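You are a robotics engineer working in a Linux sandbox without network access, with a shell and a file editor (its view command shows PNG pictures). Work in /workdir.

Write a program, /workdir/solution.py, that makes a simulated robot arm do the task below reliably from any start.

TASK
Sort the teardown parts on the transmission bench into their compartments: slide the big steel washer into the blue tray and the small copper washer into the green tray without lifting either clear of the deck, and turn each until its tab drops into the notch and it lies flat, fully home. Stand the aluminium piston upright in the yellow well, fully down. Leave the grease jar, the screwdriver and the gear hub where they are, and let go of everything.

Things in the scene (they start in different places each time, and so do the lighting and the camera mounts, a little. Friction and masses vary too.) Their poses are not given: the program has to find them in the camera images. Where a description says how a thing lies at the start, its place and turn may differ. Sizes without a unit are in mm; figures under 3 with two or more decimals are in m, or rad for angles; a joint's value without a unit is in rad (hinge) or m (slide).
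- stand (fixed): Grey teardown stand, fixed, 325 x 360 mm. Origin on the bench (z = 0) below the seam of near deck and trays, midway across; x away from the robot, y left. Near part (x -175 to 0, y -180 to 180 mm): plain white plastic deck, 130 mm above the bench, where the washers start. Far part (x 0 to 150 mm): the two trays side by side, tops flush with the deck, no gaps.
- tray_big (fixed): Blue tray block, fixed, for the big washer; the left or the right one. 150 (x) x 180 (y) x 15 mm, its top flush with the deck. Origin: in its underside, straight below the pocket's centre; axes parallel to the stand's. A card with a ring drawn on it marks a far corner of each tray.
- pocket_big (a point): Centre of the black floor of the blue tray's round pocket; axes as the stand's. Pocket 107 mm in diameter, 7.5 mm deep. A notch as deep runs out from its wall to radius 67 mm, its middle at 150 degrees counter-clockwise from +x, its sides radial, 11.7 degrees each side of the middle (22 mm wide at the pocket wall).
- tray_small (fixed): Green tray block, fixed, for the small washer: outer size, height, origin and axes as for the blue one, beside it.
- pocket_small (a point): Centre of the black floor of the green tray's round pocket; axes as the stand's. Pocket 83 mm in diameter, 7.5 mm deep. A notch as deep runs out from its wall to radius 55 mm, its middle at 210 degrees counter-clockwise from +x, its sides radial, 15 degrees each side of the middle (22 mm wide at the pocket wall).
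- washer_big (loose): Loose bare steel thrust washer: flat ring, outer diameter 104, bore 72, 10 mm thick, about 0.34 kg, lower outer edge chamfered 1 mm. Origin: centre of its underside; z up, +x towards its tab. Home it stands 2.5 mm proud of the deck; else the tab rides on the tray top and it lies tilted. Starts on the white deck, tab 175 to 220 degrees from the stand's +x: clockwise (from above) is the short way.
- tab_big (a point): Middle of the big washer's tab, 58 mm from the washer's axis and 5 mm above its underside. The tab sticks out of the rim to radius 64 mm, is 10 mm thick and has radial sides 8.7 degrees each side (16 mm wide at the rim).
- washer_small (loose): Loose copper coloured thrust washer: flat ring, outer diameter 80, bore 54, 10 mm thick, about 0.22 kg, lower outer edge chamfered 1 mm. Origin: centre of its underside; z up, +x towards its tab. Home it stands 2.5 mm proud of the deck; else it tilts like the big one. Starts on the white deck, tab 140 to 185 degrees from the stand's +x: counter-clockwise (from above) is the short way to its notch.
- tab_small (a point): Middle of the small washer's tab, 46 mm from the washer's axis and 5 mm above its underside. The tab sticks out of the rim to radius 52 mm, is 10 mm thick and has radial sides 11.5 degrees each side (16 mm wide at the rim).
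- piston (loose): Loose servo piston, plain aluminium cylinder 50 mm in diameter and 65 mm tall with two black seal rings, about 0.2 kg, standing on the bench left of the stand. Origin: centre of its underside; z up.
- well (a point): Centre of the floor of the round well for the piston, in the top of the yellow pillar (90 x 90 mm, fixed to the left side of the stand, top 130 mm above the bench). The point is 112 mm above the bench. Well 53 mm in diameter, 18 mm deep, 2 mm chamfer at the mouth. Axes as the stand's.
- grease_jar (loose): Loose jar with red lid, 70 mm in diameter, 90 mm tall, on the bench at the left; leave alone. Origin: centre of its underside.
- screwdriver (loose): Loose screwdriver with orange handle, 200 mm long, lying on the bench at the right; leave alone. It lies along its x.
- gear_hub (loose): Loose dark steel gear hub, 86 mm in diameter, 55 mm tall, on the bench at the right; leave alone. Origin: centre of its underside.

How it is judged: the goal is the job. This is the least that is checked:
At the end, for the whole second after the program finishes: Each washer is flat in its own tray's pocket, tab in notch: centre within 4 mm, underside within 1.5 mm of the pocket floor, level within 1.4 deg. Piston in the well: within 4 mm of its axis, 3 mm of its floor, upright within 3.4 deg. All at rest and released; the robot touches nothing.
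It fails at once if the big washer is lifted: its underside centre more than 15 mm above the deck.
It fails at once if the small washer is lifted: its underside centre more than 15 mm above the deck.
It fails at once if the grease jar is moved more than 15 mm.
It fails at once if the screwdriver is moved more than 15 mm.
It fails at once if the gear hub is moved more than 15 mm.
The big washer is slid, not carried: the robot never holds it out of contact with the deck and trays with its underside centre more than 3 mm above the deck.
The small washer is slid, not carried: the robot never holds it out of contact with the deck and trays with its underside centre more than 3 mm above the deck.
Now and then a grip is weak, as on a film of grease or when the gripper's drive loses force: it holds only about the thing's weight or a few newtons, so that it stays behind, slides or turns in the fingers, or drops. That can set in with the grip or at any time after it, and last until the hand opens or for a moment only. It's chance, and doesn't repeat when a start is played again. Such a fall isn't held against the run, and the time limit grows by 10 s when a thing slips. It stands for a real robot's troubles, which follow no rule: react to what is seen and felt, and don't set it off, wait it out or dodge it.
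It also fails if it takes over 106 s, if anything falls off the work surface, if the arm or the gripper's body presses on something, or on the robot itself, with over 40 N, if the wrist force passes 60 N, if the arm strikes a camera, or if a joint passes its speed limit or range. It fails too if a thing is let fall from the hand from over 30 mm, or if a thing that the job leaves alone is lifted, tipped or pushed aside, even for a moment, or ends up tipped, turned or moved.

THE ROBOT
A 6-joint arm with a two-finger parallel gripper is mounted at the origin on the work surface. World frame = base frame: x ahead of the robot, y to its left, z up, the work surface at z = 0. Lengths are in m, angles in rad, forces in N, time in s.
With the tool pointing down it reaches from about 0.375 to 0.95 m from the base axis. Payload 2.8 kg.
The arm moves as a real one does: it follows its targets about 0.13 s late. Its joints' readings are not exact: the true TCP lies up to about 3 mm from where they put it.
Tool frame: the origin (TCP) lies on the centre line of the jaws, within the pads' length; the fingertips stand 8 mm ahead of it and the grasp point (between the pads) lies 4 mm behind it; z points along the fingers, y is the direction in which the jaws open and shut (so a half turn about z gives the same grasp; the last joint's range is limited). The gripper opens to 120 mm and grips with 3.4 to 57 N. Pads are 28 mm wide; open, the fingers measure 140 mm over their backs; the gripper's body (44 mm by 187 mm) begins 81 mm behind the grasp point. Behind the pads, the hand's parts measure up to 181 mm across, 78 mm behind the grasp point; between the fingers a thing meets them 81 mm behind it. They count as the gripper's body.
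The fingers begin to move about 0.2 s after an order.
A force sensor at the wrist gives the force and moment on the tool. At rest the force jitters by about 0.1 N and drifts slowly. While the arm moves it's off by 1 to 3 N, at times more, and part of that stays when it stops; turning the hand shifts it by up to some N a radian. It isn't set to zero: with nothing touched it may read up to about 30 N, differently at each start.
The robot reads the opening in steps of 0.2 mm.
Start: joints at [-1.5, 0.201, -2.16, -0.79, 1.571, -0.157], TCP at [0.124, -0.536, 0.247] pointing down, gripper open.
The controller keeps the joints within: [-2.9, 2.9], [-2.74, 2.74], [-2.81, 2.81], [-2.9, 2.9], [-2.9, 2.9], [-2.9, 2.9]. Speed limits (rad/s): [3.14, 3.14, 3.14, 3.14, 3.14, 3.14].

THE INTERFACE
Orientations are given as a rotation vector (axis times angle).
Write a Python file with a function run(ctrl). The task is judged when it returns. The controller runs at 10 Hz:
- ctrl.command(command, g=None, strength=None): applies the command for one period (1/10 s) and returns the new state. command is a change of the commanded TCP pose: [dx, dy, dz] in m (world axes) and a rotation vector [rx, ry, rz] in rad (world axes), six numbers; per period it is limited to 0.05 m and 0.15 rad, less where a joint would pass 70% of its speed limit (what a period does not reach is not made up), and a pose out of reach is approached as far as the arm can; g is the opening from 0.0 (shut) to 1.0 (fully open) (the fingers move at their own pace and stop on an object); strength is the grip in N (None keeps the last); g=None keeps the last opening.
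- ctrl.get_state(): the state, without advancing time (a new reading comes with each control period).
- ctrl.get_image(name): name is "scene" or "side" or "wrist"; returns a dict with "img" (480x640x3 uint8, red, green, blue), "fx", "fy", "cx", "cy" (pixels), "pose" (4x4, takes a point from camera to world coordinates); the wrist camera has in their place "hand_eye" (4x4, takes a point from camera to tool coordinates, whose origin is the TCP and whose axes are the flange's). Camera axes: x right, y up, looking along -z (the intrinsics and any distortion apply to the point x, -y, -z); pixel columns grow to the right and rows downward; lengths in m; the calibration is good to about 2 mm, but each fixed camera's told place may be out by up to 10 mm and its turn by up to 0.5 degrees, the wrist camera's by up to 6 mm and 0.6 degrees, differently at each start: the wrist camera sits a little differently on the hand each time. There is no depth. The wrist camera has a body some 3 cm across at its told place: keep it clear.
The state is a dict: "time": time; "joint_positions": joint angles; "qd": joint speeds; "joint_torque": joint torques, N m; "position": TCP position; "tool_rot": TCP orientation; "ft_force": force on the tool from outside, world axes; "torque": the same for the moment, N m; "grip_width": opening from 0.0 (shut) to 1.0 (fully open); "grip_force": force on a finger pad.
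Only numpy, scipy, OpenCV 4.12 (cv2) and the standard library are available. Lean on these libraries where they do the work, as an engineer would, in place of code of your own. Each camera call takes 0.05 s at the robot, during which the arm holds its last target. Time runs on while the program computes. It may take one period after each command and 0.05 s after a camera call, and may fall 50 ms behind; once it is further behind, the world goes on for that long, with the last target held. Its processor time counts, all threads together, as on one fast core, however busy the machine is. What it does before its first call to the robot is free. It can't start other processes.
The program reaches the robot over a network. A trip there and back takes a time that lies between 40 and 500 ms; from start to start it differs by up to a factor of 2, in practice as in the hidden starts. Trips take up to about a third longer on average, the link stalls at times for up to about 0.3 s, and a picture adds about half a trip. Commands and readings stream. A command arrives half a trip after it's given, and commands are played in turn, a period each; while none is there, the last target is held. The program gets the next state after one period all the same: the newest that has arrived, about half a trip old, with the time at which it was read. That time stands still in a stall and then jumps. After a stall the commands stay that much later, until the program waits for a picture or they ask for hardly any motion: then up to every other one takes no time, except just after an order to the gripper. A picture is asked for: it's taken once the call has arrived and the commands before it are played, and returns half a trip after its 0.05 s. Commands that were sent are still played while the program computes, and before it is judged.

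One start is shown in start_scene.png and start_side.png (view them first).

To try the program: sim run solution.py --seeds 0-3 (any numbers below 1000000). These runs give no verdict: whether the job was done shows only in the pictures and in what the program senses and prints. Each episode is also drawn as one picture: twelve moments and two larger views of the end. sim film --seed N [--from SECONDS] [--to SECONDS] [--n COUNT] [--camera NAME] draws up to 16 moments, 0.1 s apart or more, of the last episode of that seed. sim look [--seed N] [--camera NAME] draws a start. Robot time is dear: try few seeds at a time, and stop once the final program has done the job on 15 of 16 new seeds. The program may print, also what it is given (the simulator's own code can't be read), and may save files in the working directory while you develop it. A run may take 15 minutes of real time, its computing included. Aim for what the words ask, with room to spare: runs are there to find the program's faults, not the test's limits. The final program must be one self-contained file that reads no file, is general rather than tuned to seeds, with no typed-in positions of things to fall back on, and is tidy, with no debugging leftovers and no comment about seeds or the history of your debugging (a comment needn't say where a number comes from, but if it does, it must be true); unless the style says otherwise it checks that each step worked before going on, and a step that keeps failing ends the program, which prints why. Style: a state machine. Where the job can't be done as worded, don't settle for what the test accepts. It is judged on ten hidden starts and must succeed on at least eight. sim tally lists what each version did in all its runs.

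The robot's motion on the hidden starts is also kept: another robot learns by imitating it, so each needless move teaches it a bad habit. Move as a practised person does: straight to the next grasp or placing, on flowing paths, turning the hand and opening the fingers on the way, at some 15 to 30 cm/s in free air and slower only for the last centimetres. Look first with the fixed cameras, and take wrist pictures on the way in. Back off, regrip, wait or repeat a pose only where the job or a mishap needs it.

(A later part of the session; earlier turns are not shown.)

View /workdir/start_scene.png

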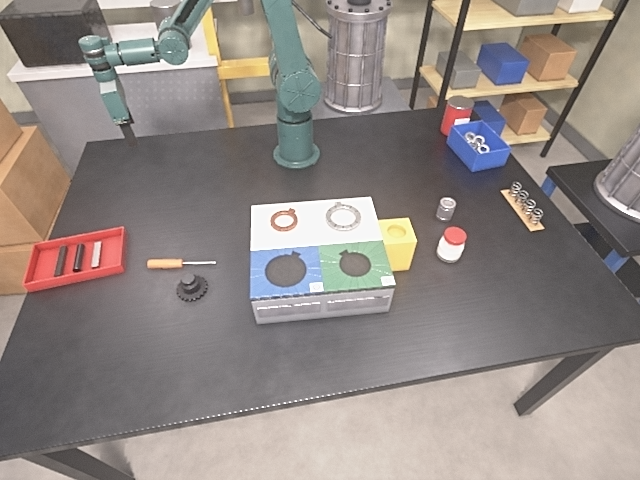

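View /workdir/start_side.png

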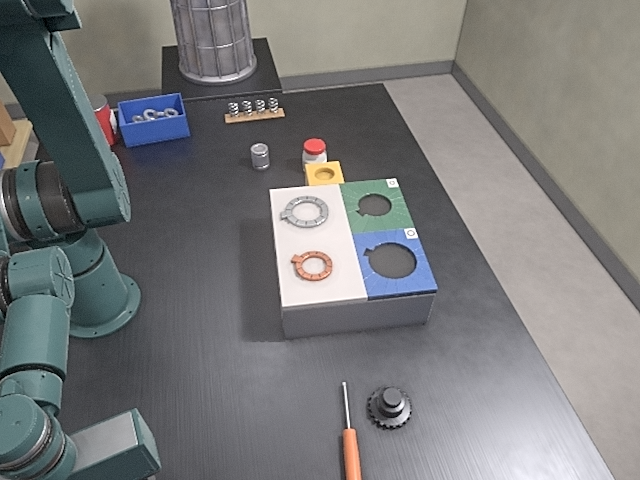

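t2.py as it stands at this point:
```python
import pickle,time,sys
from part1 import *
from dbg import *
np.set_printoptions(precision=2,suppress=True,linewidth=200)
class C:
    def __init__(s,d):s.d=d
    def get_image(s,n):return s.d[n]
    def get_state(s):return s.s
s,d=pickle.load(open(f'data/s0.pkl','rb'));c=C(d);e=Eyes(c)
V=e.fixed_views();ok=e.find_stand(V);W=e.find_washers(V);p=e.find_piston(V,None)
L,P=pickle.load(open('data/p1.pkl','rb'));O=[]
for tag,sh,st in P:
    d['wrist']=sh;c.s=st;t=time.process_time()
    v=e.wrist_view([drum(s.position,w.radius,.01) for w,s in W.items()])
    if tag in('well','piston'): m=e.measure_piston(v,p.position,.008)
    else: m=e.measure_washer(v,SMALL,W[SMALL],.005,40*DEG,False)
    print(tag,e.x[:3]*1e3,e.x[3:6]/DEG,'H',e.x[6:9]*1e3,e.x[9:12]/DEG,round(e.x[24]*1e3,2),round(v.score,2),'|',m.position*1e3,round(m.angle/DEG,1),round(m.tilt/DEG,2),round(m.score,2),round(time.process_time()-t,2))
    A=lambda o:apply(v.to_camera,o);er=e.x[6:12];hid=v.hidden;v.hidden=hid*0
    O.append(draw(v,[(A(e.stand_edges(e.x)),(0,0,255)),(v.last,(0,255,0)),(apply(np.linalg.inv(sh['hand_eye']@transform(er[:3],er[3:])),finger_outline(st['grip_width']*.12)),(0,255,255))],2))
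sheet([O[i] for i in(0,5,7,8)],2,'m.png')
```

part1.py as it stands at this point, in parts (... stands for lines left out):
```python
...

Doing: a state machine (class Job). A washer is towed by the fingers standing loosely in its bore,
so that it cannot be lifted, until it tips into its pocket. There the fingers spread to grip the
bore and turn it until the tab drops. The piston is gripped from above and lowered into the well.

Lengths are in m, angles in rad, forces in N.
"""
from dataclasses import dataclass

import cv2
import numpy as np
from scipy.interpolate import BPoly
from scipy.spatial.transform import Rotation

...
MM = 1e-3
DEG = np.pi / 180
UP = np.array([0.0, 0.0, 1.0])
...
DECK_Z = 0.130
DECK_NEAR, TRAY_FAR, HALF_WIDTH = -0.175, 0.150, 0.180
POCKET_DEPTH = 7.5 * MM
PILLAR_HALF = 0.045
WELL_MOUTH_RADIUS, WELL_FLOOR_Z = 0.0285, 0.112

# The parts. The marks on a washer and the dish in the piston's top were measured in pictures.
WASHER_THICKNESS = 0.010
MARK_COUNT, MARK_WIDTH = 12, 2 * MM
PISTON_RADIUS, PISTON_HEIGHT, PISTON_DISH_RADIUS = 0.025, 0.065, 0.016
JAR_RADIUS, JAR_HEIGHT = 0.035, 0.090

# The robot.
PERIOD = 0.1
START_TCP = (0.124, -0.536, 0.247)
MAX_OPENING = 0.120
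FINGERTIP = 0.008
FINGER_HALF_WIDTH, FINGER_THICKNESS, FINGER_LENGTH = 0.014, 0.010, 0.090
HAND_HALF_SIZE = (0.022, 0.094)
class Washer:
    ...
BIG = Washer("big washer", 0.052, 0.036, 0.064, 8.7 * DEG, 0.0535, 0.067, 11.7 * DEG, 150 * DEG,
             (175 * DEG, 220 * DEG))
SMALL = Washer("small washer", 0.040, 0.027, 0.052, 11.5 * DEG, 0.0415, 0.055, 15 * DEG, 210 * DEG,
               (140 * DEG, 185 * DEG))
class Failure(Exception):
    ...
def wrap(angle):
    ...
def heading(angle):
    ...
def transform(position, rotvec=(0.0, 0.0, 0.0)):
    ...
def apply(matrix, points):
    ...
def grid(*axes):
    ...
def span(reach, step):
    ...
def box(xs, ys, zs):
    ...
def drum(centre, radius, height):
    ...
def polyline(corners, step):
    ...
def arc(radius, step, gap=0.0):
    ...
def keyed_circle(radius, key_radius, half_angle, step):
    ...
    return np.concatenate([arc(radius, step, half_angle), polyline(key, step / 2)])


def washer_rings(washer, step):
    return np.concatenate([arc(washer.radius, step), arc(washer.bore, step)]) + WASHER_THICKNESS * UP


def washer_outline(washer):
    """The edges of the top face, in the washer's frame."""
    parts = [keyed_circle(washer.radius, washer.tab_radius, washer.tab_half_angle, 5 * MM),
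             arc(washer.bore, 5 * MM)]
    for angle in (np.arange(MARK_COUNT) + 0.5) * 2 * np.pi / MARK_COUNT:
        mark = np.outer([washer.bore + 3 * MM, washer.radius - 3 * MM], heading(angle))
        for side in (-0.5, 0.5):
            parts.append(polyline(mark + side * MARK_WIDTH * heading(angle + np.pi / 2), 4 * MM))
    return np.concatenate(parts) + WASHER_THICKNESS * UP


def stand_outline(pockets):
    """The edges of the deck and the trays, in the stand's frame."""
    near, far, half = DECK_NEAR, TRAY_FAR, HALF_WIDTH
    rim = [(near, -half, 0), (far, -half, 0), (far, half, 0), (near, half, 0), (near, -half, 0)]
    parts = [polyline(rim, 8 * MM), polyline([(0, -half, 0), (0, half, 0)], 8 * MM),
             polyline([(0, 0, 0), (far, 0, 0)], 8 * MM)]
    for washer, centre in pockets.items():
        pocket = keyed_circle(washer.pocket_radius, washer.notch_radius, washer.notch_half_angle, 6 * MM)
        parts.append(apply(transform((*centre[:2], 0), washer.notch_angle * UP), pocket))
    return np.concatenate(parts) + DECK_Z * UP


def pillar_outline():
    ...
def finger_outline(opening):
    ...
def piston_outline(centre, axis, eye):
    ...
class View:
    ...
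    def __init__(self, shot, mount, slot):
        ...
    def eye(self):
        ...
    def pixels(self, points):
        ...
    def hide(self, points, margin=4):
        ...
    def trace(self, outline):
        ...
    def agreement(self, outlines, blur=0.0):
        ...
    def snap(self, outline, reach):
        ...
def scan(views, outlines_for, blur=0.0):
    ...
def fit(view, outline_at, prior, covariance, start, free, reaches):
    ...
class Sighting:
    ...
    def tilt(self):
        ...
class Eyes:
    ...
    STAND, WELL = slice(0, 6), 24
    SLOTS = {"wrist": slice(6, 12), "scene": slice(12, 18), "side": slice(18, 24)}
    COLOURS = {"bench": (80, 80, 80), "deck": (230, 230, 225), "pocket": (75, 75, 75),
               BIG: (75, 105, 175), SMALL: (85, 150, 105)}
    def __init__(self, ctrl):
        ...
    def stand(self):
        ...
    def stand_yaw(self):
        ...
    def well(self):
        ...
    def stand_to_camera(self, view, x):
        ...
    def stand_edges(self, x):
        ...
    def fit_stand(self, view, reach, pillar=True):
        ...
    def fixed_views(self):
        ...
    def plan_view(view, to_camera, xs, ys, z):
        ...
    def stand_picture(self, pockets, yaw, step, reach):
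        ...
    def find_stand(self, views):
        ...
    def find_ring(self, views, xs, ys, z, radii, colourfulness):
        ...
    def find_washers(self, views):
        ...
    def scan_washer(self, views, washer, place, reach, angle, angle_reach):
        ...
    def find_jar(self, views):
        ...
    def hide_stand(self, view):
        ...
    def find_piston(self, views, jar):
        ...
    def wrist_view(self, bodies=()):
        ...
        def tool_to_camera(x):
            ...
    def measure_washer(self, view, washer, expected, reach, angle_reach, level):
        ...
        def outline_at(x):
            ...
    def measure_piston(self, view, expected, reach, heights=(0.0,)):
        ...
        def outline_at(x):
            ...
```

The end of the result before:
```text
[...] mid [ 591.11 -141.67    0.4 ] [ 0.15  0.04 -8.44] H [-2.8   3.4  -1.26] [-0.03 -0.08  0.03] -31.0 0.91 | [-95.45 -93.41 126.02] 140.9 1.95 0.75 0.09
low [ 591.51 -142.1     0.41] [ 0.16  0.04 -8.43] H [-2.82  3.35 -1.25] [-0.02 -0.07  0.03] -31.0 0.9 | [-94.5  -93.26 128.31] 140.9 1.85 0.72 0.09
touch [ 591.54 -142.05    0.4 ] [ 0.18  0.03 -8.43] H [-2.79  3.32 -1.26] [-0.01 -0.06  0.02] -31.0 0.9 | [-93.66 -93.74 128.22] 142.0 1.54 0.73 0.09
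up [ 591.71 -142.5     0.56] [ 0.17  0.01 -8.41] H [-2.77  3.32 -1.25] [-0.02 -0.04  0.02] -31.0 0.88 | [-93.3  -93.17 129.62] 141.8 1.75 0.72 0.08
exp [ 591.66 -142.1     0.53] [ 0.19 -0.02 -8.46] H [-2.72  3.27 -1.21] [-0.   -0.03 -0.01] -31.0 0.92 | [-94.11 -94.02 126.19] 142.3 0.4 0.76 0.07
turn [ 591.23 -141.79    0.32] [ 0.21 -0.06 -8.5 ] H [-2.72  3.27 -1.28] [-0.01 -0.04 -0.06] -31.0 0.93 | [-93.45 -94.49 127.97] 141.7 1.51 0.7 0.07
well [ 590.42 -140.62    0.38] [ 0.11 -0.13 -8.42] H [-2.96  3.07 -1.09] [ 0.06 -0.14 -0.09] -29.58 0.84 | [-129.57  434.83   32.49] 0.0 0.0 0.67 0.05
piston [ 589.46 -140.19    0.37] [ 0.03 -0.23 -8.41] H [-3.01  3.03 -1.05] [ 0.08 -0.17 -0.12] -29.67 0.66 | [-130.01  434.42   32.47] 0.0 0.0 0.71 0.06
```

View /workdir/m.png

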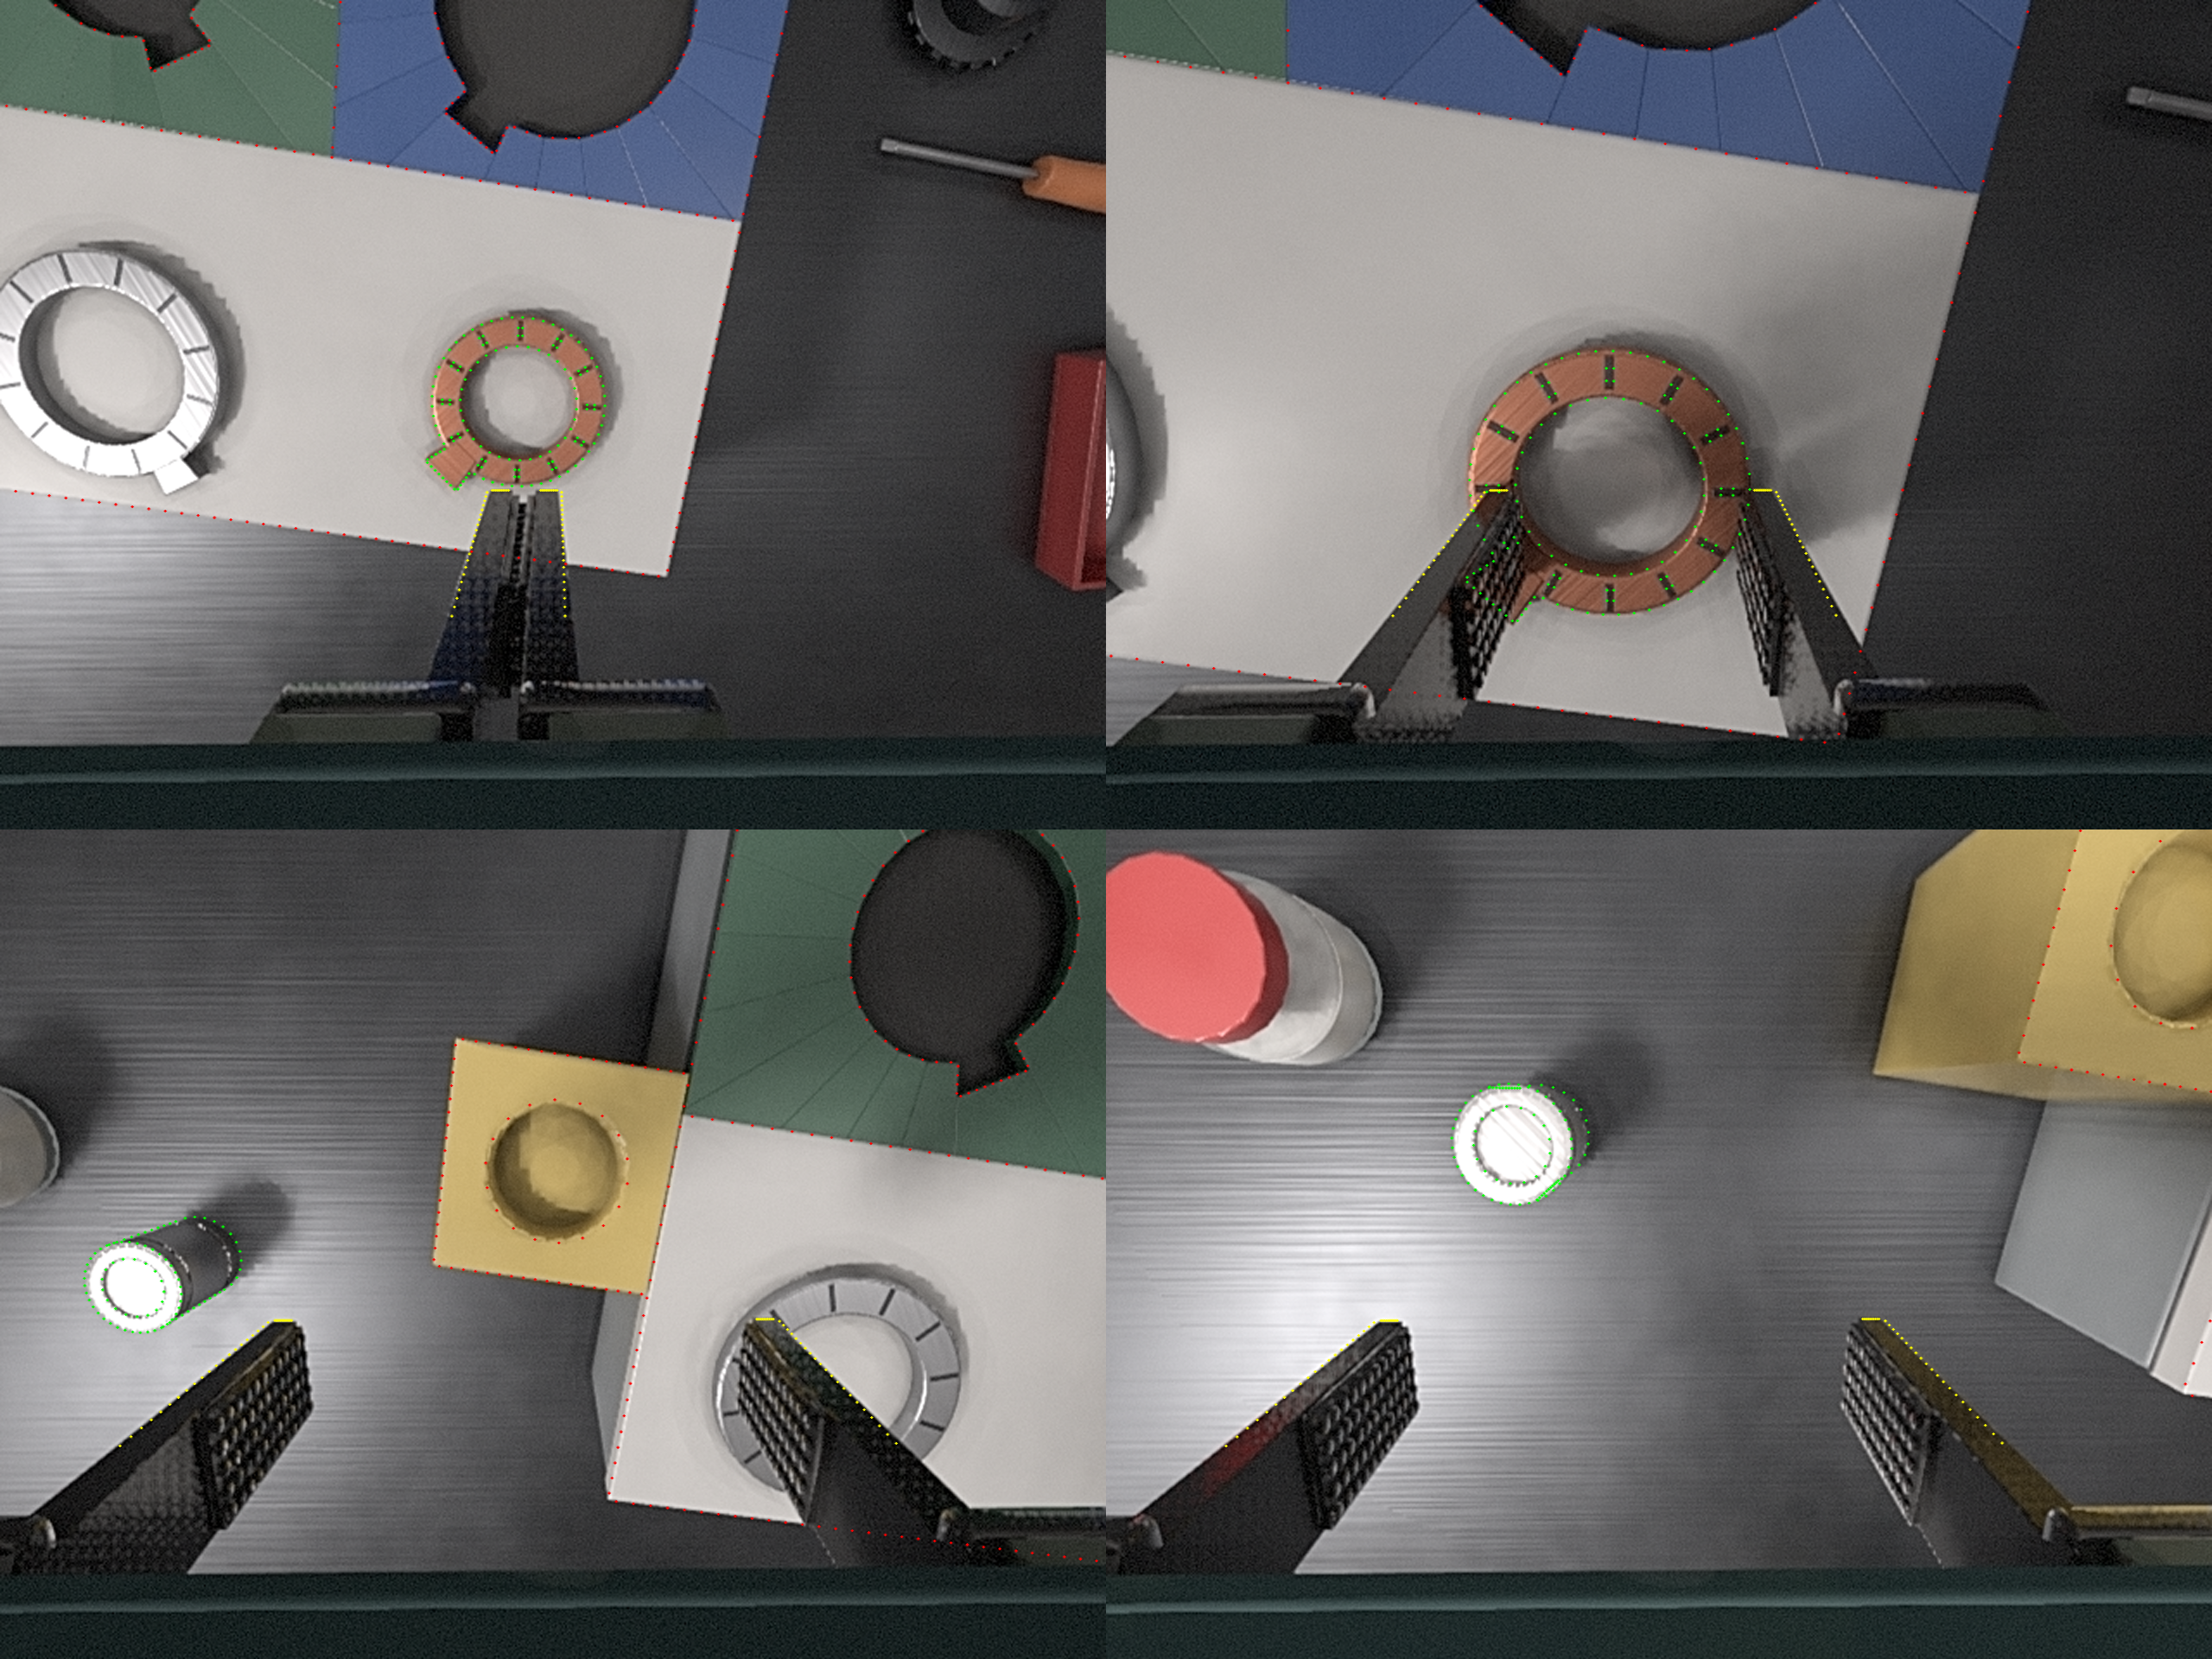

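```bash
cd /workdir; cat >> t2.py <<'E'
e=Eyes(c);d0=pickle.load(open(f'data/s0.pkl','rb'))[1];V=e.fixed_views();ok=e.find_stand(V)
O=[]
for tag,sh,st in P:
    d['wrist']=sh;c.s=st
    v=e.wrist_view([drum(s.position,w.radius,.01) for w,s in W.items()])
    for w in (BIG,SMALL):
      if (tag,w) in (('high',BIG),('high',SMALL),('mid',SMALL),('exp',SMALL),('well',BIG),('turn',SMALL)):
        m=e.measure_washer(v,w,W[w],.005,40*DEG,True);T=v.to_camera@transform(m.position,m.angle*UP)
        print(tag,w.name,m.position*1e3,m.angle/DEG,m.score)
        a=span(.07,.0002);v.image=sh['img'].astype('f4');im=e.plan_view(v,T,a,a,.01).clip(0,255).astype('u1')[...,::-1].copy()
        for p in washer_outline(w).mean(1): cv2.circle(im,(int(round(p[1]/.0002+350)),int(round(p[0]/.0002+350))),1,(0,255,0),-1)
        O.append(im)
sheet(O,3,'m.png')
E
python3 t2.py | tail -6
```

View /workdir/m.png

```text
high big washer [-104.37   93.43  129.99] 213.94480982328028 0.883349065488576
high small washer [-93.89 -93.72 129.99] 141.23548201164505 0.7799672183586583
mid small washer [-93.83 -93.61 129.99] 141.161638542252 0.726300862120526
exp small washer [-92.6  -93.94 129.99] 142.4281040324403 0.7109876219705206
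turn small washer [-91.79 -92.98 129.99] 144.0049127727943 0.6086331954301555
well big washer [-104.17   94.92  129.99] 184.571286373924 0.7502048831674875
```

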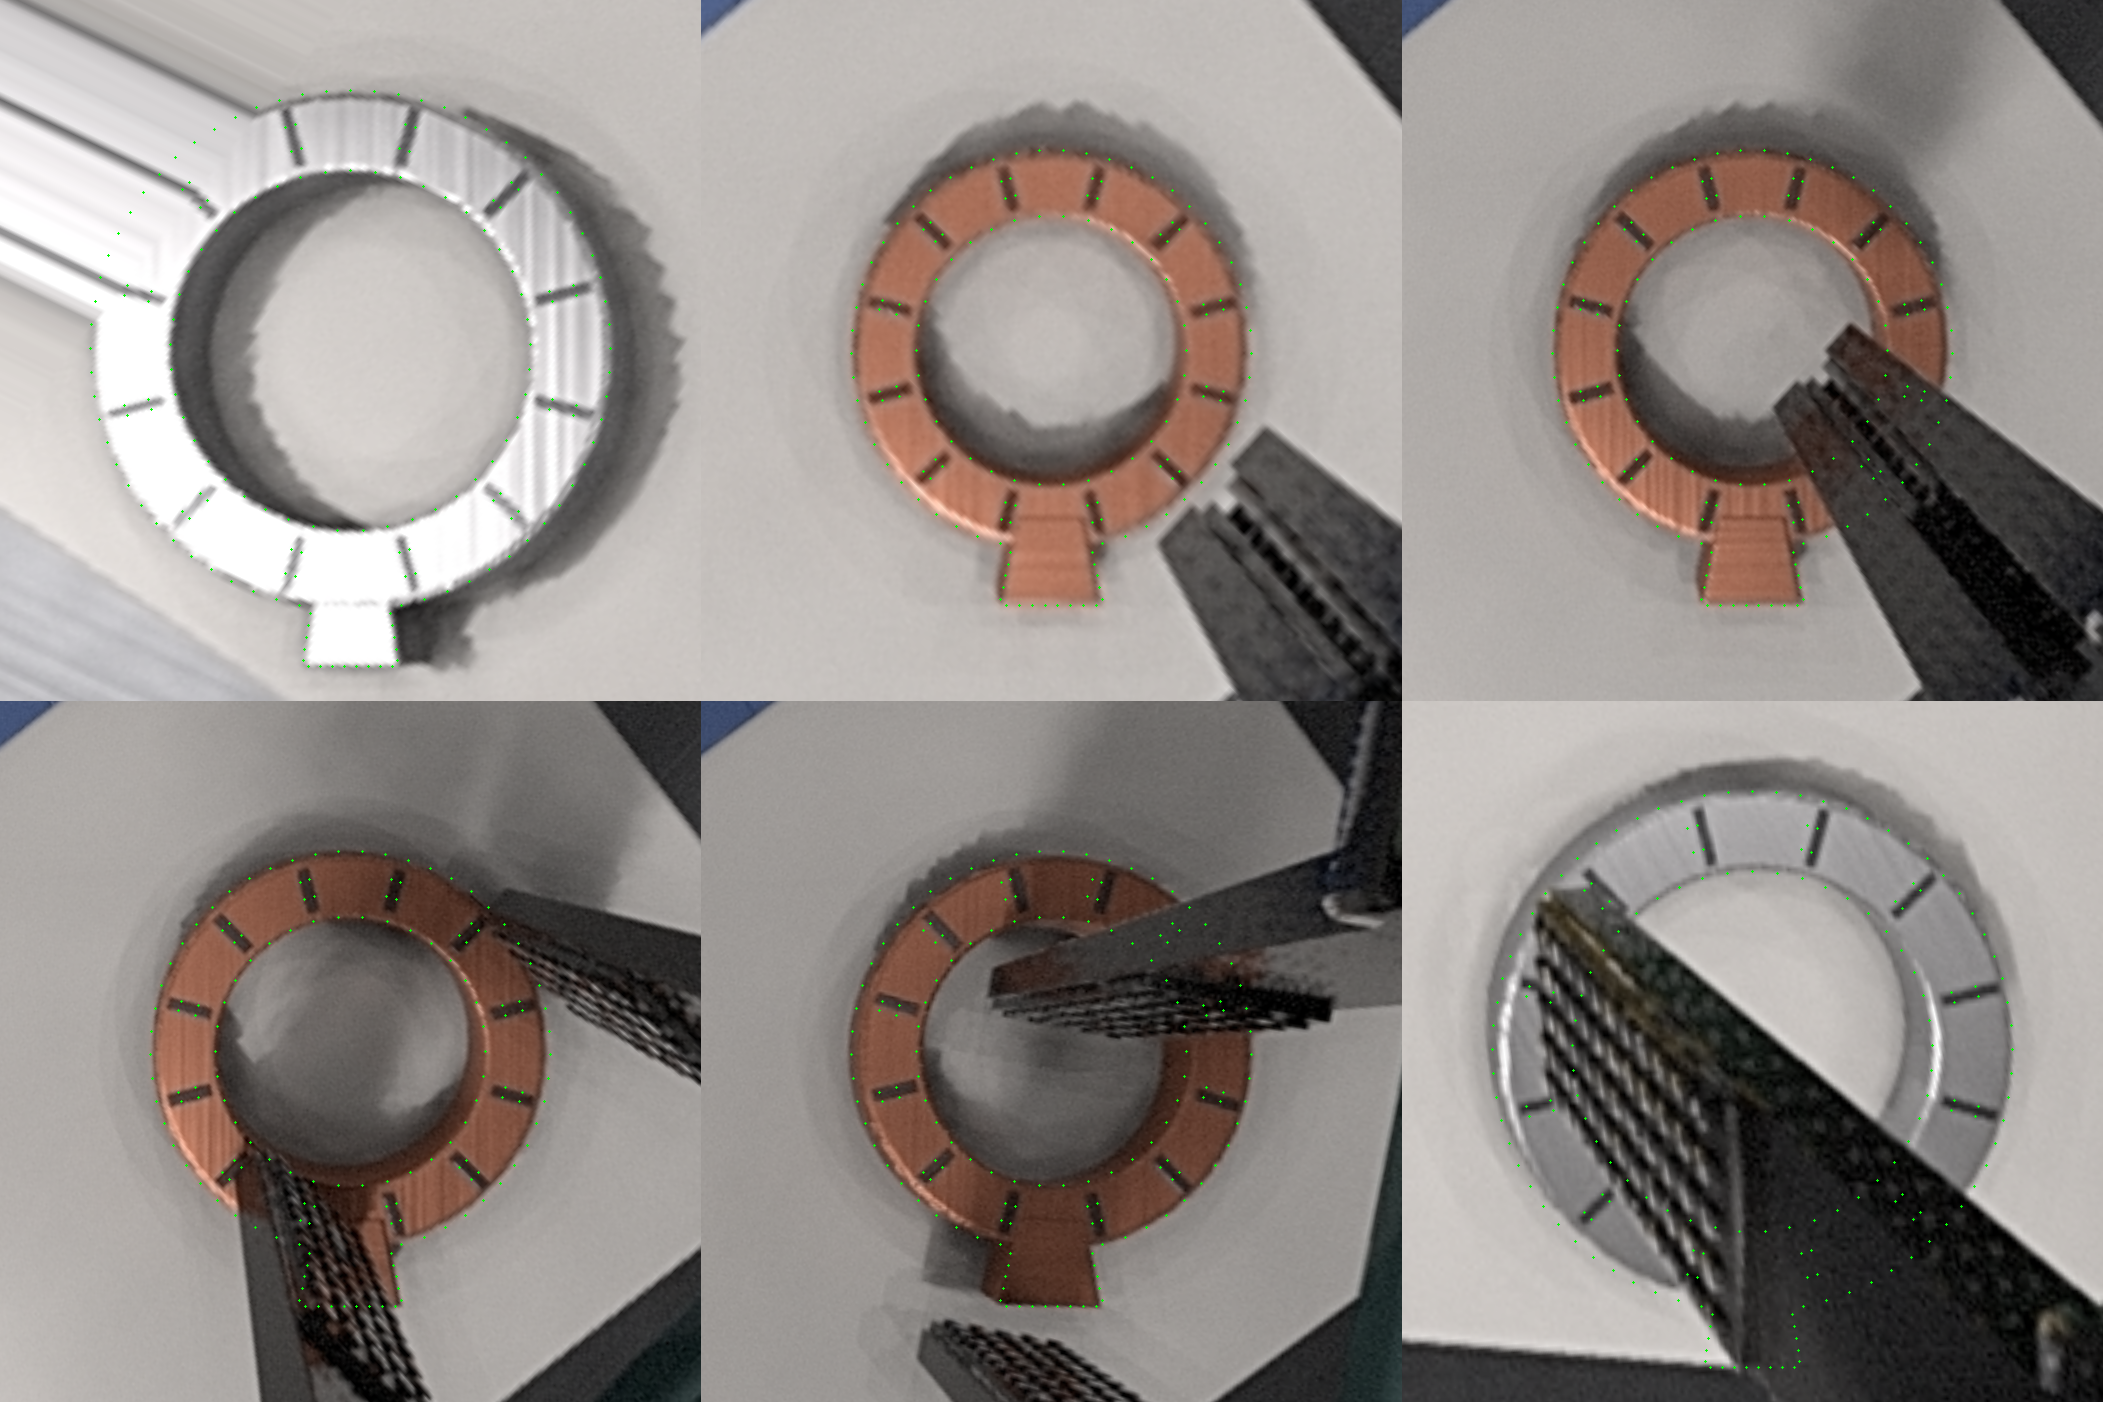

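```bash
cd /workdir; python3 - <<'E'
s=open('part1.py').read()
a=s.index('def washer_outline(');b=s.index('def stand_outline')
s=s[:a]+'''def washer_outline(washer):
    """The edges of the top face, in the washer's frame. Its rims are rounded off, so they count for little."""
    right, left = heading(-washer.tab_half_angle), heading(washer.tab_half_angle)
    tab = [washer.radius * right, washer.tab_radius * right, washer.tab_radius * left, washer.radius * left]
    parts = [arc(washer.radius - 0.4 * MM, 12 * MM, washer.tab_half_angle), arc(washer.bore, 12 * MM),
             polyline(tab, 2 * MM)]
    inset = MARK_INSET * (washer.radius - washer.bore)
    inner, outer, half = washer.bore + inset, washer.radius - inset, MARK_WIDTH / 2
    mark = polyline([(inner, -half, 0), (outer, -half, 0), (outer, half, 0), (inner, half, 0), (inner, -half, 0)], 3 * MM)
    for angle in (np.arange(MARK_COUNT) + 0.5) * 2 * np.pi / MARK_COUNT:
        parts.append(apply(transform((0, 0, 0), angle * UP), mark))
    return np.concatenate(parts) + WASHER_THICKNESS * UP


'''+s[b:]
s=s.replace("MARK_COUNT, MARK_WIDTH = 12, 2 * MM","MARK_COUNT, MARK_WIDTH, MARK_INSET = 12, 2 * MM, 0.15")
open('part1.py','w').write(s)
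E
python3 t2.py | cut -d'|' -f2
cat > part2.py <<'E'


# ------------------------------------------------------------------------------------ moving

def bezier(*controls, count=80):
    """A path of poses (x, y, z, yaw, lean) with the given control poses."""
    return BPoly(np.array(controls, float)[:, None], [0, 1])(np.linspace(0, 1, count))


def hand_pose(position, yaw, lean=0.0):
    return np.r_[position, yaw, lean]


def hand_rotation(pose):
    """The tool points down with its x axis along `yaw`; `lean` tips it about the line of the jaws."""
    return Rotation.from_euler("ZYX", [pose[3], pose[4], np.pi])


def raised(pose, height):
    """The pose, brought up to at least the given height."""
    return np.r_[pose[:2], max(pose[2], height), pose[3:]]


class Arm:
    """Streams smooth motions. Poses are (x, y, z, yaw, lean) in the stand's frame."""

    CRUISE, ACCELERATION = 0.28, 0.7
    TURN_LEVER = 0.2            # a turn of one radian counts as a move of this length
    INNER_REACH = 0.40
    WRIST_RANGE = 2.75

    def __init__(self, ctrl, eyes):
        self.ctrl, self.eyes = ctrl, eyes
        self.state = ctrl.get_state()
        x_axis = Rotation.from_rotvec(self.state["tool_rot"]).apply([1, 0, 0])
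        self.target = hand_pose(START_TCP, np.arctan2(x_axis[1], x_axis[0]))
        self.order = (None, None)

    def to_world(self, poses):
        poses = np.array(poses, float)
        poses[..., :3] = apply(self.eyes.stand, poses[..., :3])
        poses[..., 3] += self.eyes.stand_yaw
        return poses

    @property
    def pose(self):
        """The commanded pose."""
        position = apply(np.linalg.inv(self.eyes.stand), self.target[:3])
        return hand_pose(position, self.target[3] - self.eyes.stand_yaw, self.target[4])

    @property
    def position(self):
        """The measured place of the TCP."""
        return apply(np.linalg.inv(self.eyes.stand), self.state["position"])

    @property
    def opening(self):
        return self.state["grip_width"] * MAX_OPENING

    def wrist_allows(self, pose):
        """Whether the last joint, which makes up the difference between the base's turn and the yaw, has the range."""
        x, y, _, yaw, _ = self.to_world(pose)
        return abs(np.arctan2(y, x) - yaw) < self.WRIST_RANGE

    def fingers(self, opening, strength=None):
        """Order the fingers to an opening; the order goes out with the next command."""
        self.order = (opening / MAX_OPENING, strength)

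    def step(self, target):
        turn = (hand_rotation(target) * hand_rotation(self.target).inv()).as_rotvec()
        self.state = self.ctrl.command(np.r_[target[:3] - self.target[:3], turn], *self.order)
        self.target = target

    def hold(self, periods):
        for _ in range(periods):
            self.step(self.target)

    def follow(self, path, speed=CRUISE, last=0.0, last_speed=0.04, limit=25.0, abort=None):
        """Follow a path, slowly over its `last` stretch. Returns False if the force on the tool changed by
        more than `limit` or `abort()` came true; the arm then stops where it was when that was felt."""
        path = self.to_world(path)
        lengths = np.linalg.norm(np.diff(path, axis=0) * [1, 1, 1, self.TURN_LEVER, self.TURN_LEVER], axis=1) + 1e-9
        along = np.r_[0, np.cumsum(lengths)]
        marks = np.linspace(0, along[-1], 200)
        done = (marks[1:] + marks[:-1]) / 2
        left, twice_a = along[-1] - done, 2 * self.ACCELERATION
        speeds = np.minimum.reduce([np.full_like(done, speed), np.sqrt(twice_a * done), np.sqrt(twice_a * left),
                                    np.sqrt(last_speed ** 2 + twice_a * np.maximum(left - last, 0))])
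        times = np.r_[0, np.cumsum(np.diff(marks) / speeds)]
        ticks = np.interp(np.linspace(0, times[-1], int(np.ceil(times[-1] / PERIOD)) + 1)[1:], times, marks)
        resting = np.array(self.state["ft_force"])
        for target in np.stack([np.interp(ticks, along, column) for column in path.T], 1):
            self.step(target)
            if np.linalg.norm(self.state["ft_force"] - resting) > limit:
                self.step(np.r_[self.state["position"], self.target[3:]])
                return False
            if abort and abort():
                return False
        return True

    def travel(self, goal, height):
        """Rise to `height`, then go to the goal, in one curve that keeps out of the arm's inner reach."""
        start = self.pose
        above = raised(start, height)
        path = bezier(start, above, above, goal) if above[2] > start[2] else bezier(start, goal)
        world = self.to_world(path)[:, :3] * (1, 1, 0)
        nearest = world[np.linalg.norm(world, axis=1).argmin()]
        outward = nearest * max(0.0, self.INNER_REACH / np.linalg.norm(nearest) - 1)
        path[:, :3] += np.outer(np.sin(np.linspace(0, np.pi, len(path))), outward @ self.eyes.stand[:3, :3])
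        return path


# ---------------------------------------------------------------------------------- planning

def bore_opening(washer, play):
    """The opening at which the corners of the fingers' backs stand `play` inside the bore."""
    return 2 * (np.sqrt((washer.bore - play) ** 2 - FINGER_HALF_WIDTH ** 2) - FINGER_THICKNESS)


def washer_discs(washer, centre, angle):
    """Discs (centre, radius) that cover a washer and its tab, or its pocket and notch."""
    tab = (washer.radius + washer.tab_radius) / 2 * heading(angle)[:2]
    return [(centre[..., :2], washer.pocket_radius), (centre[..., :2] + tab, 0.014)]


def plan_tow(washer, seen, goal, obstacles):
    """The shortest gentle curve (x, y) to the pocket that stays on the deck and clear of the obstacles' discs."""
    start, goal = seen.position[:2], goal[:2]
    best, best_merit, best_clearance = None, -np.inf, 0.0
    for offset in grid(span(0.12, 0.02), span(0.12, 0.02)):
        path = bezier(start, (start + goal) / 2 + offset, goal, count=60)
        gaps = [np.linalg.norm(centres - other, axis=1) - radius - other_radius
                for centres, radius in washer_discs(washer, path, seen.angle) for other, other_radius in obstacles]
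        gaps += [HALF_WIDTH - abs(path[:, 1]) - washer.bore, path[:, 0] - DECK_NEAR - washer.bore]
        clearance = np.min(gaps)
        merit = 5 * min(clearance, 0.015) - np.linalg.norm(np.diff(path, axis=0), axis=1).sum() - 0.01 * np.hypot(*offset)
        if merit > best_merit:
            best, best_merit, best_clearance = path, merit, clearance
    if best_clearance < 0:
        raise Failure(f"there is no free way to slide the {washer.name} to its pocket")
    return best


def box_distance(points, low, high):
    return np.linalg.norm(np.maximum(np.maximum(np.subtract(low, points), points - high), 0), axis=-1)


def hand_clearance(pose, opening, well, jar):
    """How near the fingers and the hand come to the stand, the pillar, the jar or the bench."""
    across, half = np.array([-1, 0, 1]), opening / 2
    fingers = grid(FINGER_HALF_WIDTH * across, np.r_[-half - FINGER_THICKNESS, half + FINGER_THICKNESS],
                   np.linspace(FINGERTIP, -0.08, 6))
    body = grid(HAND_HALF_SIZE[0] * across, span(HAND_HALF_SIZE[1], HAND_HALF_SIZE[1] / 6), [-0.082, -0.11])
    points = pose[:3] + hand_rotation(pose).apply(np.vstack([fingers, body]))
    reach = (PILLAR_HALF, PILLAR_HALF, 0)
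    gaps = [box_distance(points, (DECK_NEAR, -HALF_WIDTH, 0), (TRAY_FAR, HALF_WIDTH, DECK_Z)),
            box_distance(points, well * (1, 1, 0) - reach, np.r_[well[:2], DECK_Z] + reach)]
    if jar is not None:
        gaps.append(np.hypot(np.maximum(np.linalg.norm(points[:, :2] - jar[:2], axis=1) - JAR_RADIUS, 0),
                             np.maximum(points[:, 2] - JAR_HEIGHT, 0)))
    return np.min(gaps)


# ----------------------------------------------------------------------------------- the job

class Job:
    """The state machine. Each state does one step, checks it, and returns the next state."""

    TRIES = 4
    LOOK_Z = DECK_Z + 0.065                     # TCP heights
    CLEAR_Z = DECK_Z + 0.045
    TOW_Z = DECK_Z + FINGERTIP + 3.5 * MM
    TURN_Z = DECK_Z + FINGERTIP - 1.5 * MM
    HOME_Z = DECK_Z + FINGERTIP - 4.5 * MM
    CARRY_Z = DECK_Z + PISTON_HEIGHT + FINGERTIP + 5 * MM
    ENTRY_PLAY, TOW_PLAY = 5 * MM, 0.6 * MM
    WASHER_GRIP, PISTON_GRIP = 10.0, 14.0
    PISTON_OPENING = 0.078

    def __init__(self, ctrl):
        self.eyes = Eyes(ctrl)
        self.arm = Arm(ctrl, self.eyes)
        self.setbacks = Counter()
        self.washers, self.to_do = {}, []
        self.piston = self.jar = self.grasp = None

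    def run(self):
        state = self.survey
        while state:
            state = state()

    def retry(self, state, reason):
        self.setbacks[reason] += 1
        if self.setbacks[reason] >= self.TRIES:
            raise Failure(f"{reason}, {self.TRIES} times")
        print(f"Trying again: {reason}.")
        return state

    def look(self, settle=2):
        """A wrist picture, once the arm has caught up with its commands."""
        self.arm.hold(settle)
        return self.eyes.wrist_view([drum(seen.position, washer.radius + 3 * MM, WASHER_THICKNESS)
                                     for washer, seen in self.washers.items()] + self.covering)

    @property
    def washer(self):
        return self.to_do[0]

    def survey(self):
        """Find everything with the fixed cameras, and choose the order that makes the shorter way."""
        views = self.eyes.fixed_views()
        if not self.eyes.find_stand(views):
            return self.retry(self.survey, "the stand was not found")
        self.washers = self.eyes.find_washers(views)
        if min(seen.score for seen in self.washers.values()) < 0.1:
            return self.retry(self.survey, "a washer was not found")
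        self.jar = self.eyes.find_jar(views)
        self.piston = self.eyes.find_piston(views, self.jar)
        if self.jar is None or self.piston.score < 0.35:
            return self.retry(self.survey, "the piston or the jar beside it was not found")

        def way(order):
            stops = [self.arm.pose[:3]]
            for washer in order:
                stops += [self.washers[washer].position, self.eyes.pockets[washer]]
            return np.linalg.norm(np.diff(stops + [self.piston.position], axis=0), axis=1).sum()

        self.to_do = min([BIG, SMALL], [SMALL, BIG], key=way)
        self.covering = []
        return self.approach_washer

    # The washers.

    def over_washer(self, z):
        """The hand over the washer's centre, turned so that the camera sees the tab beside the fingers."""
        seen = self.washers[self.washer]
        pose = hand_pose(np.r_[seen.position[:2], z], wrap(seen.angle + np.pi / 2))
        while not self.arm.wrist_allows(pose):
            pose[3] *= 0.95
        return pose

    def approach_washer(self):
        washer = self.washer
        self.arm.fingers(bore_opening(washer, self.ENTRY_PLAY) if self.arm.pose[2] > self.CLEAR_Z else self.arm.opening)
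        if not self.arm.follow(self.arm.travel(self.over_washer(self.LOOK_Z), self.LOOK_Z)):
            return self.retry(self.approach_washer, "the hand met something on the way to a washer")
        view = self.look()
        seen = self.eyes.measure_washer(view, washer, self.washers[washer], 6 * MM, 40 * DEG, level=True)
        if view.score < 0.3 or seen.score < 0.35:
            return self.retry(self.approach_washer, f"the wrist camera did not find the {washer.name}")
        self.washers[washer] = seen
        return self.enter_bore

    def enter_bore(self):
        start, goal = self.arm.pose, self.over_washer(self.TOW_Z)
        self.arm.fingers(bore_opening(self.washer, self.ENTRY_PLAY))
        if not self.arm.follow(bezier(start, raised(goal, self.CLEAR_Z), goal), last=0.012, last_speed=0.06, limit=12):
            return self.retry(self.approach_washer, f"the fingers missed the bore of the {self.washer.name}")
        return self.tow_washer

    def tow_washer(self):
        """Slide the washer with the fingers loose in its bore; they sink with it as it tips into the pocket."""
        washer, pocket = self.washer, self.eyes.pockets[self.washer]
        other = SMALL if washer is BIG else BIG
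        obstacles = (washer_discs(other, self.washers[other].position, self.washers[other].angle)
                     + washer_discs(other, self.eyes.pockets[other], other.notch_angle))
        track = plan_tow(washer, self.washers[washer], pocket, obstacles)
        left = np.linalg.norm(track - pocket[:2], axis=1)
        path = np.tile(self.arm.pose, (len(track), 1))
        path[:, :2] = track
        path[:, 2] = np.interp(left, [4 * MM, washer.pocket_radius - washer.bore], [self.TURN_Z, self.TOW_Z])
        self.arm.fingers(bore_opening(washer, self.TOW_PLAY), self.WASHER_GRIP)
        self.arm.hold(1)
        self.arm.follow(path, speed=0.18, last=0.02)
        self.washers[washer].position = np.r_[self.arm.pose[:2], DECK_Z]
        return self.grip_washer

    def grip_washer(self):
        """Spread the fingers in the bore and see how the washer lies."""
        washer = self.washer
        self.arm.fingers(bore_opening(washer, -8 * MM), self.WASHER_GRIP)
        seen = self.eyes.measure_washer(self.look(3), washer, self.washers[washer], 5 * MM, 50 * DEG, level=False)
        self.arm.hold(1)
        if seen.score < 0.3:
            raise Failure("lost")
        self.washers[washer] = seen
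        return self.turn_washer

    def turn_washer(self):
        """Turn the washer about its centre, in the middle of the pocket, and follow the tab down into the notch."""
        washer, seen = self.washer, self.washers[self.washer]
        start, pocket = self.arm.pose, self.eyes.pockets[washer]
        share = np.linspace(0, 1, 60)
        turn = wrap(washer.notch_angle - seen.angle)
        centre = seen.position + WASHER_THICKNESS / 2 * seen.axis
        grip = (self.arm.position - centre) * (1, 1, 0)
        path = np.tile(start, (len(share), 1))
        path[:, :2] += (np.outer(share, pocket - centre) + Rotation.from_rotvec(np.outer(share * turn, UP)).apply(grip) - grip)[:, :2]
        path[:, 3] += share * turn
        home = np.r_[path[-1, :2], self.HOME_Z, path[-1, 3:]]
        self.arm.follow(np.vstack([path, home]), speed=0.2, last=0.012)
        self.washers[washer] = Sighting(pocket, UP, washer.notch_angle)
        return self.check_washer

    def check_washer(self):
        """Let go, and see whether the washer lies home."""
        washer = self.washer
        self.arm.fingers(bore_opening(washer, self.ENTRY_PLAY))
        seen = self.eyes.measure_washer(self.look(4), washer, self.washers[washer], 4 * MM, 75 * DEG, level=False)
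        self.washers[washer] = seen
        offset = seen.position - self.eyes.pockets[washer]
        if np.hypot(*offset[:2]) < 2.5 * MM and abs(wrap(seen.angle - washer.notch_angle)) < 4.5 * DEG:
            self.to_do.pop(0)
            return self.approach_washer if self.to_do else self.approach_piston
        self.arm.follow(bezier(self.arm.pose, self.over_washer(self.TURN_Z)))
        return self.retry(self.grip_washer, f"the {washer.name} is not home")

    # The piston.

    def plan_grasp(self):
        """A grasp from above, as deep and with as little turning as leaves the hand room."""
        now, best, best_merit = self.arm.pose, None, -np.inf
        for depth, yaw in grid([0.035, 0.026, 0.018], span(np.pi, 10 * DEG)):
            pose = hand_pose(self.piston.position + (PISTON_HEIGHT / 2 - depth + FINGERTIP) * UP, yaw)
            room = hand_clearance(pose, self.PISTON_OPENING, self.eyes.well, self.jar)
            merit = 4 * min(room, 0.02) + depth - 0.01 * abs(yaw - now[3])
            if room > 5 * MM and merit > best_merit and self.arm.wrist_allows(pose):
                best, best_merit = pose, merit
        if best is None:
            raise Failure("there is no room to grip the piston")
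        return best

    def approach_piston(self):
        self.grasp = self.plan_grasp()
        path = self.arm.travel(raised(self.grasp, self.CLEAR_Z), self.LOOK_Z)
        self.arm.follow(path, abort=lambda: self.arm.pose[2] > self.CLEAR_Z and self.arm.fingers(self.PISTON_OPENING))
        seen = self.eyes.measure_piston(self.look(), self.piston.position, 8 * MM)
        if seen.score < 0.35:
            raise Failure("piston not seen")
        self.grasp[:3] += seen.position - self.piston.position
        self.piston = seen
        return self.grip_piston

    def holds_piston(self):
        return abs(self.arm.opening - 2 * PISTON_RADIUS) < 4 * MM

    def grip_piston(self):
        self.arm.fingers(self.PISTON_OPENING)
        self.arm.follow(bezier(self.arm.pose, raised(self.grasp, self.grasp[2] + 0.08), self.grasp), last=0.015, last_speed=0.08, limit=12)
        self.arm.fingers(0.0, self.PISTON_GRIP)
        for _ in range(15):
            self.arm.hold(1)
            if self.holds_piston() and self.arm.state["grip_force"] > self.PISTON_GRIP / 2:
                return self.carry_piston
        raise Failure("no grip")

    def carry_piston(self):
        held = self.piston.position - self.grasp[:3]
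        goal = np.r_[self.eyes.well[:2], self.CARRY_Z, self.grasp[3:]]
        if not self.arm.follow(self.arm.travel(goal, self.CARRY_Z), abort=lambda: not self.holds_piston()):
            raise Failure("dropped")
        self.covering = [drum(goal[:3] + held - PISTON_HEIGHT / 2 * UP, PISTON_RADIUS, PISTON_HEIGHT)]
        view = self.look()
        self.piston = self.eyes.measure_piston(view, view.tcp + held, 3 * MM, np.arange(-0.03, 0.005, 2 * MM))
        self.held = self.piston.position - view.tcp
        return self.insert_piston

    def insert_piston(self):
        home = self.eyes.well + PISTON_HEIGHT / 2 * UP
        goal = np.r_[home - self.held - 0.5 * MM * UP, self.grasp[3:]]
        self.arm.follow(bezier(self.arm.pose, *[raised(goal, goal[2] + 0.05)] * 2, goal), last=0.024, last_speed=0.035, limit=12)
        self.arm.hold(2)
        self.arm.fingers(self.PISTON_OPENING)
        self.arm.hold(3)
        self.arm.follow(bezier(self.arm.pose, raised(self.arm.pose, self.CARRY_Z + 0.01)))
        self.covering = [drum(self.eyes.well + 0.018 * UP, PISTON_RADIUS, PISTON_HEIGHT - 0.018)]
        self.piston = self.eyes.measure_piston(self.look(), home, 4 * MM, np.arange(-0.004, 0.022, 2 * MM))
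        return None


def run(ctrl):
    try:
        Job(ctrl).run()
        print("Done: both washers are home and the piston stands in its well.")
    except Failure as failure:
        print(f"Stopped: {failure}.")
E
sed -i 's/^from dataclasses/from collections import Counter\nfrom dataclasses/' part1.py
cat > wrap.py <<'E'


# ---- development recorder
import pickle as _pk, traceback as _tb
np.set_printoptions(precision=1,suppress=True,linewidth=200)
class _Rec:
    def __init__(s,c): s.c=c;s.log=[];s.pics=[];s.job=None;s.name=''
    def get_state(s):
        st=s.c.get_state()
        if s.pics and s.pics[-1][2] is None: s.pics[-1][2]=st
        return st
    def command(s,cmd,g=None,strength=None):
        if 'HOOK' in globals(): cmd,g,strength=HOOK(s,cmd,g,strength)
        st=s.c.command(cmd,g,strength);s.log.append((s.name,s.job.arm.target.copy(),g,st));return st
    def get_image(s,n):
        d=s.c.get_image(n);s.pics.append([n,d,None,s.name]);return d
_run=run
def run(ctrl):
    r=_Rec(ctrl);calls=[]
    def wrapm(name):
        f=getattr(Eyes,name)
        def g(self,*a,**k):
            x0=(self.x.copy(),self.covariance.copy());o=f(self,*a,**k)
            if name=='wrist_view':
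                r.pics[-1].append((x0,self.x.copy(),o.to_camera,o.hidden.copy()))
            else:
                calls.append((len(r.pics)-1,name,[getattr(x,'name',None) for x in a],vars(o).copy()))
                P=o.position-(self.well+PISTON_HEIGHT/2*UP if 'piston' in name else self.pockets[a[1]])
                print(f"  {ctrl.get_state()['time']:.1f} {r.name} {a[1].name if 'washer' in name else ''} rel",P*1e3,f"ang {(o.angle/DEG)%360:.1f} tilt {o.tilt/DEG:.1f} sc {o.score:.2f} tcp-obj",(a[0].tcp-o.position)*1e3,f"open {r.job.arm.opening*1e3:.1f} S",self.x[:3]*1e3)
            return o
        setattr(Eyes,name,g)
    for n in('wrist_view','measure_washer','measure_piston'):wrapm(n)
    j=r.job=Job(r);state=j.survey
    try:
        while state:
            r.name=state.__name__;state=state()
        print('DONE')
    except Failure as f: print('FAIL',f)
    except Exception: print(_tb.format_exc())
    k=int(r.pics[0][1]['img'].sum())%100000
    print('key',k,'H',j.eyes.x[6:9]*1e3,j.eyes.x[9:12]/DEG)
    _pk.dump((r.log,r.pics,calls,float(j.eyes.pockets[BIG][1])),open(f'data/r_{k}.pkl','wb'))
E
cat > dev.sh <<'E'
cat part1.py part2.py wrap.py $2 > dev.py; sim run dev.py --seeds $1
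E
cat > lg.py <<'E'
import pickle,sys,numpy as np
np.set_printoptions(precision=1,suppress=True,linewidth=200)
L=pickle.load(open(f'data/r_{sys.argv[1]}.pkl','rb'))[0];f0=L[0][3]['ft_force']
for n,t,g,s in L:
    if len(sys.argv)<3 or float(sys.argv[2])<=s['time']<=float(sys.argv[3]): print(f"{s['time']:.2f} {n:16s}",t[:3]*1e3,round(t[3]*57.3),s['position']*1e3,s['ft_force']-f0,g and round(g*120,1),round(s['grip_width']*120,1),round(s['grip_force'],1))
E
bash dev.sh 0
```

```text
 [-94.53 -93.74 127.78] 141.2 0.84 0.77 0.33
 [-94.58 -93.55 127.98] 141.0 1.17 0.82 0.14
 [-94.22 -93.64 129.27] 141.0 0.53 0.8 0.12
 [-93.2  -94.03 129.33] 142.1 0.55 0.81 0.12
 [-93.45 -93.61 129.63] 142.2 0.69 0.81 0.15
 [-93.31 -94.03 128.58] 142.5 0.38 0.82 0.14
 [-93.04 -94.24 128.98] 142.2 0.54 0.75 0.14
 [-129.57  434.83   32.49] 0.0 0.0 0.67 0.14
 [-130.01  434.42   32.47] 0.0 0.0 0.71 0.12
high big washer [-104.34   93.45  130.  ] 213.94119903236032 0.8291575631945501
high small washer [-93.87 -93.78 130.  ] 141.18653047309618 0.7742751687250745
mid small washer [-93.8  -93.78 129.99] 141.1166100740636 0.8197821015587603
exp small washer [-92.86 -94.17 129.99] 142.31940523491173 0.8091015135134872
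turn small washer [-92.55 -93.91 129.99] 142.287005316968 0.7416943608721156
well big washer [-103.56   93.86  129.99] 213.84217316597073 0.7173724195954267
seed 0: stopped at 18.65 s: the force at the wrist passed 60 N (18.65 s, 0.48 s of it while the program computed)
  peaks (forces smoothed over 0.04 s; joint_speed as a share of its limit): {'wrist_N': 61.74, 'joint_speed': 0.44}
  printed:
      3.7 approach_washer big washer rel [-179.2  183.7    7.5] ang 213.8 tilt 0.0 sc 0.82 tcp-obj [-1.3 -4.9 64.9] open 35.3 S [ 591.8 -142.2    0.2]
      7.2 grip_washer big washer rel [-1.7  1.2  4. ] ang 179.4 tilt 3.6 sc 0.78 tcp-obj [ 2.1 -1.4  9.3] open 45.0 S [ 591.7 -141.7    0.3]
      9.1 check_washer big washer rel [ 0.7 -2.2  1.4] ang 94.0 tilt 2.6 sc 0.76 tcp-obj [-0.7 -0.5  7.6] open 47.6 S [ 591.3 -141.6    0.3]
    Trying again: the big washer is not home.
      11.2 grip_washer big washer rel [ 0.2 -1.5  4.3] ang 64.6 tilt 4.2 sc 0.79 tcp-obj [ 0.7 -0.3  7. ] open 35.3 S [ 591.8 -141.6    0.8]
      14.0 check_washer big washer rel [-0.1 -1.   3. ] ang 89.8 tilt 2.8 sc 0.80 tcp-obj [ 1.5 -0.1 10.9] open 46.8 S [ 591.5 -141.     0.2]
    Trying again: the big washer is not home.
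      17.7 grip_washer big washer rel [ 0.1 -0.3  4.1] ang 59.9 tilt 3.7 sc 0.71 tcp-obj [-0.3  0.3  6.8] open 35.3 S [ 591.8 -141.6    0.7]
seed 0 drawn, picture: /workdir/pics/film_19_0.png
1 run
```

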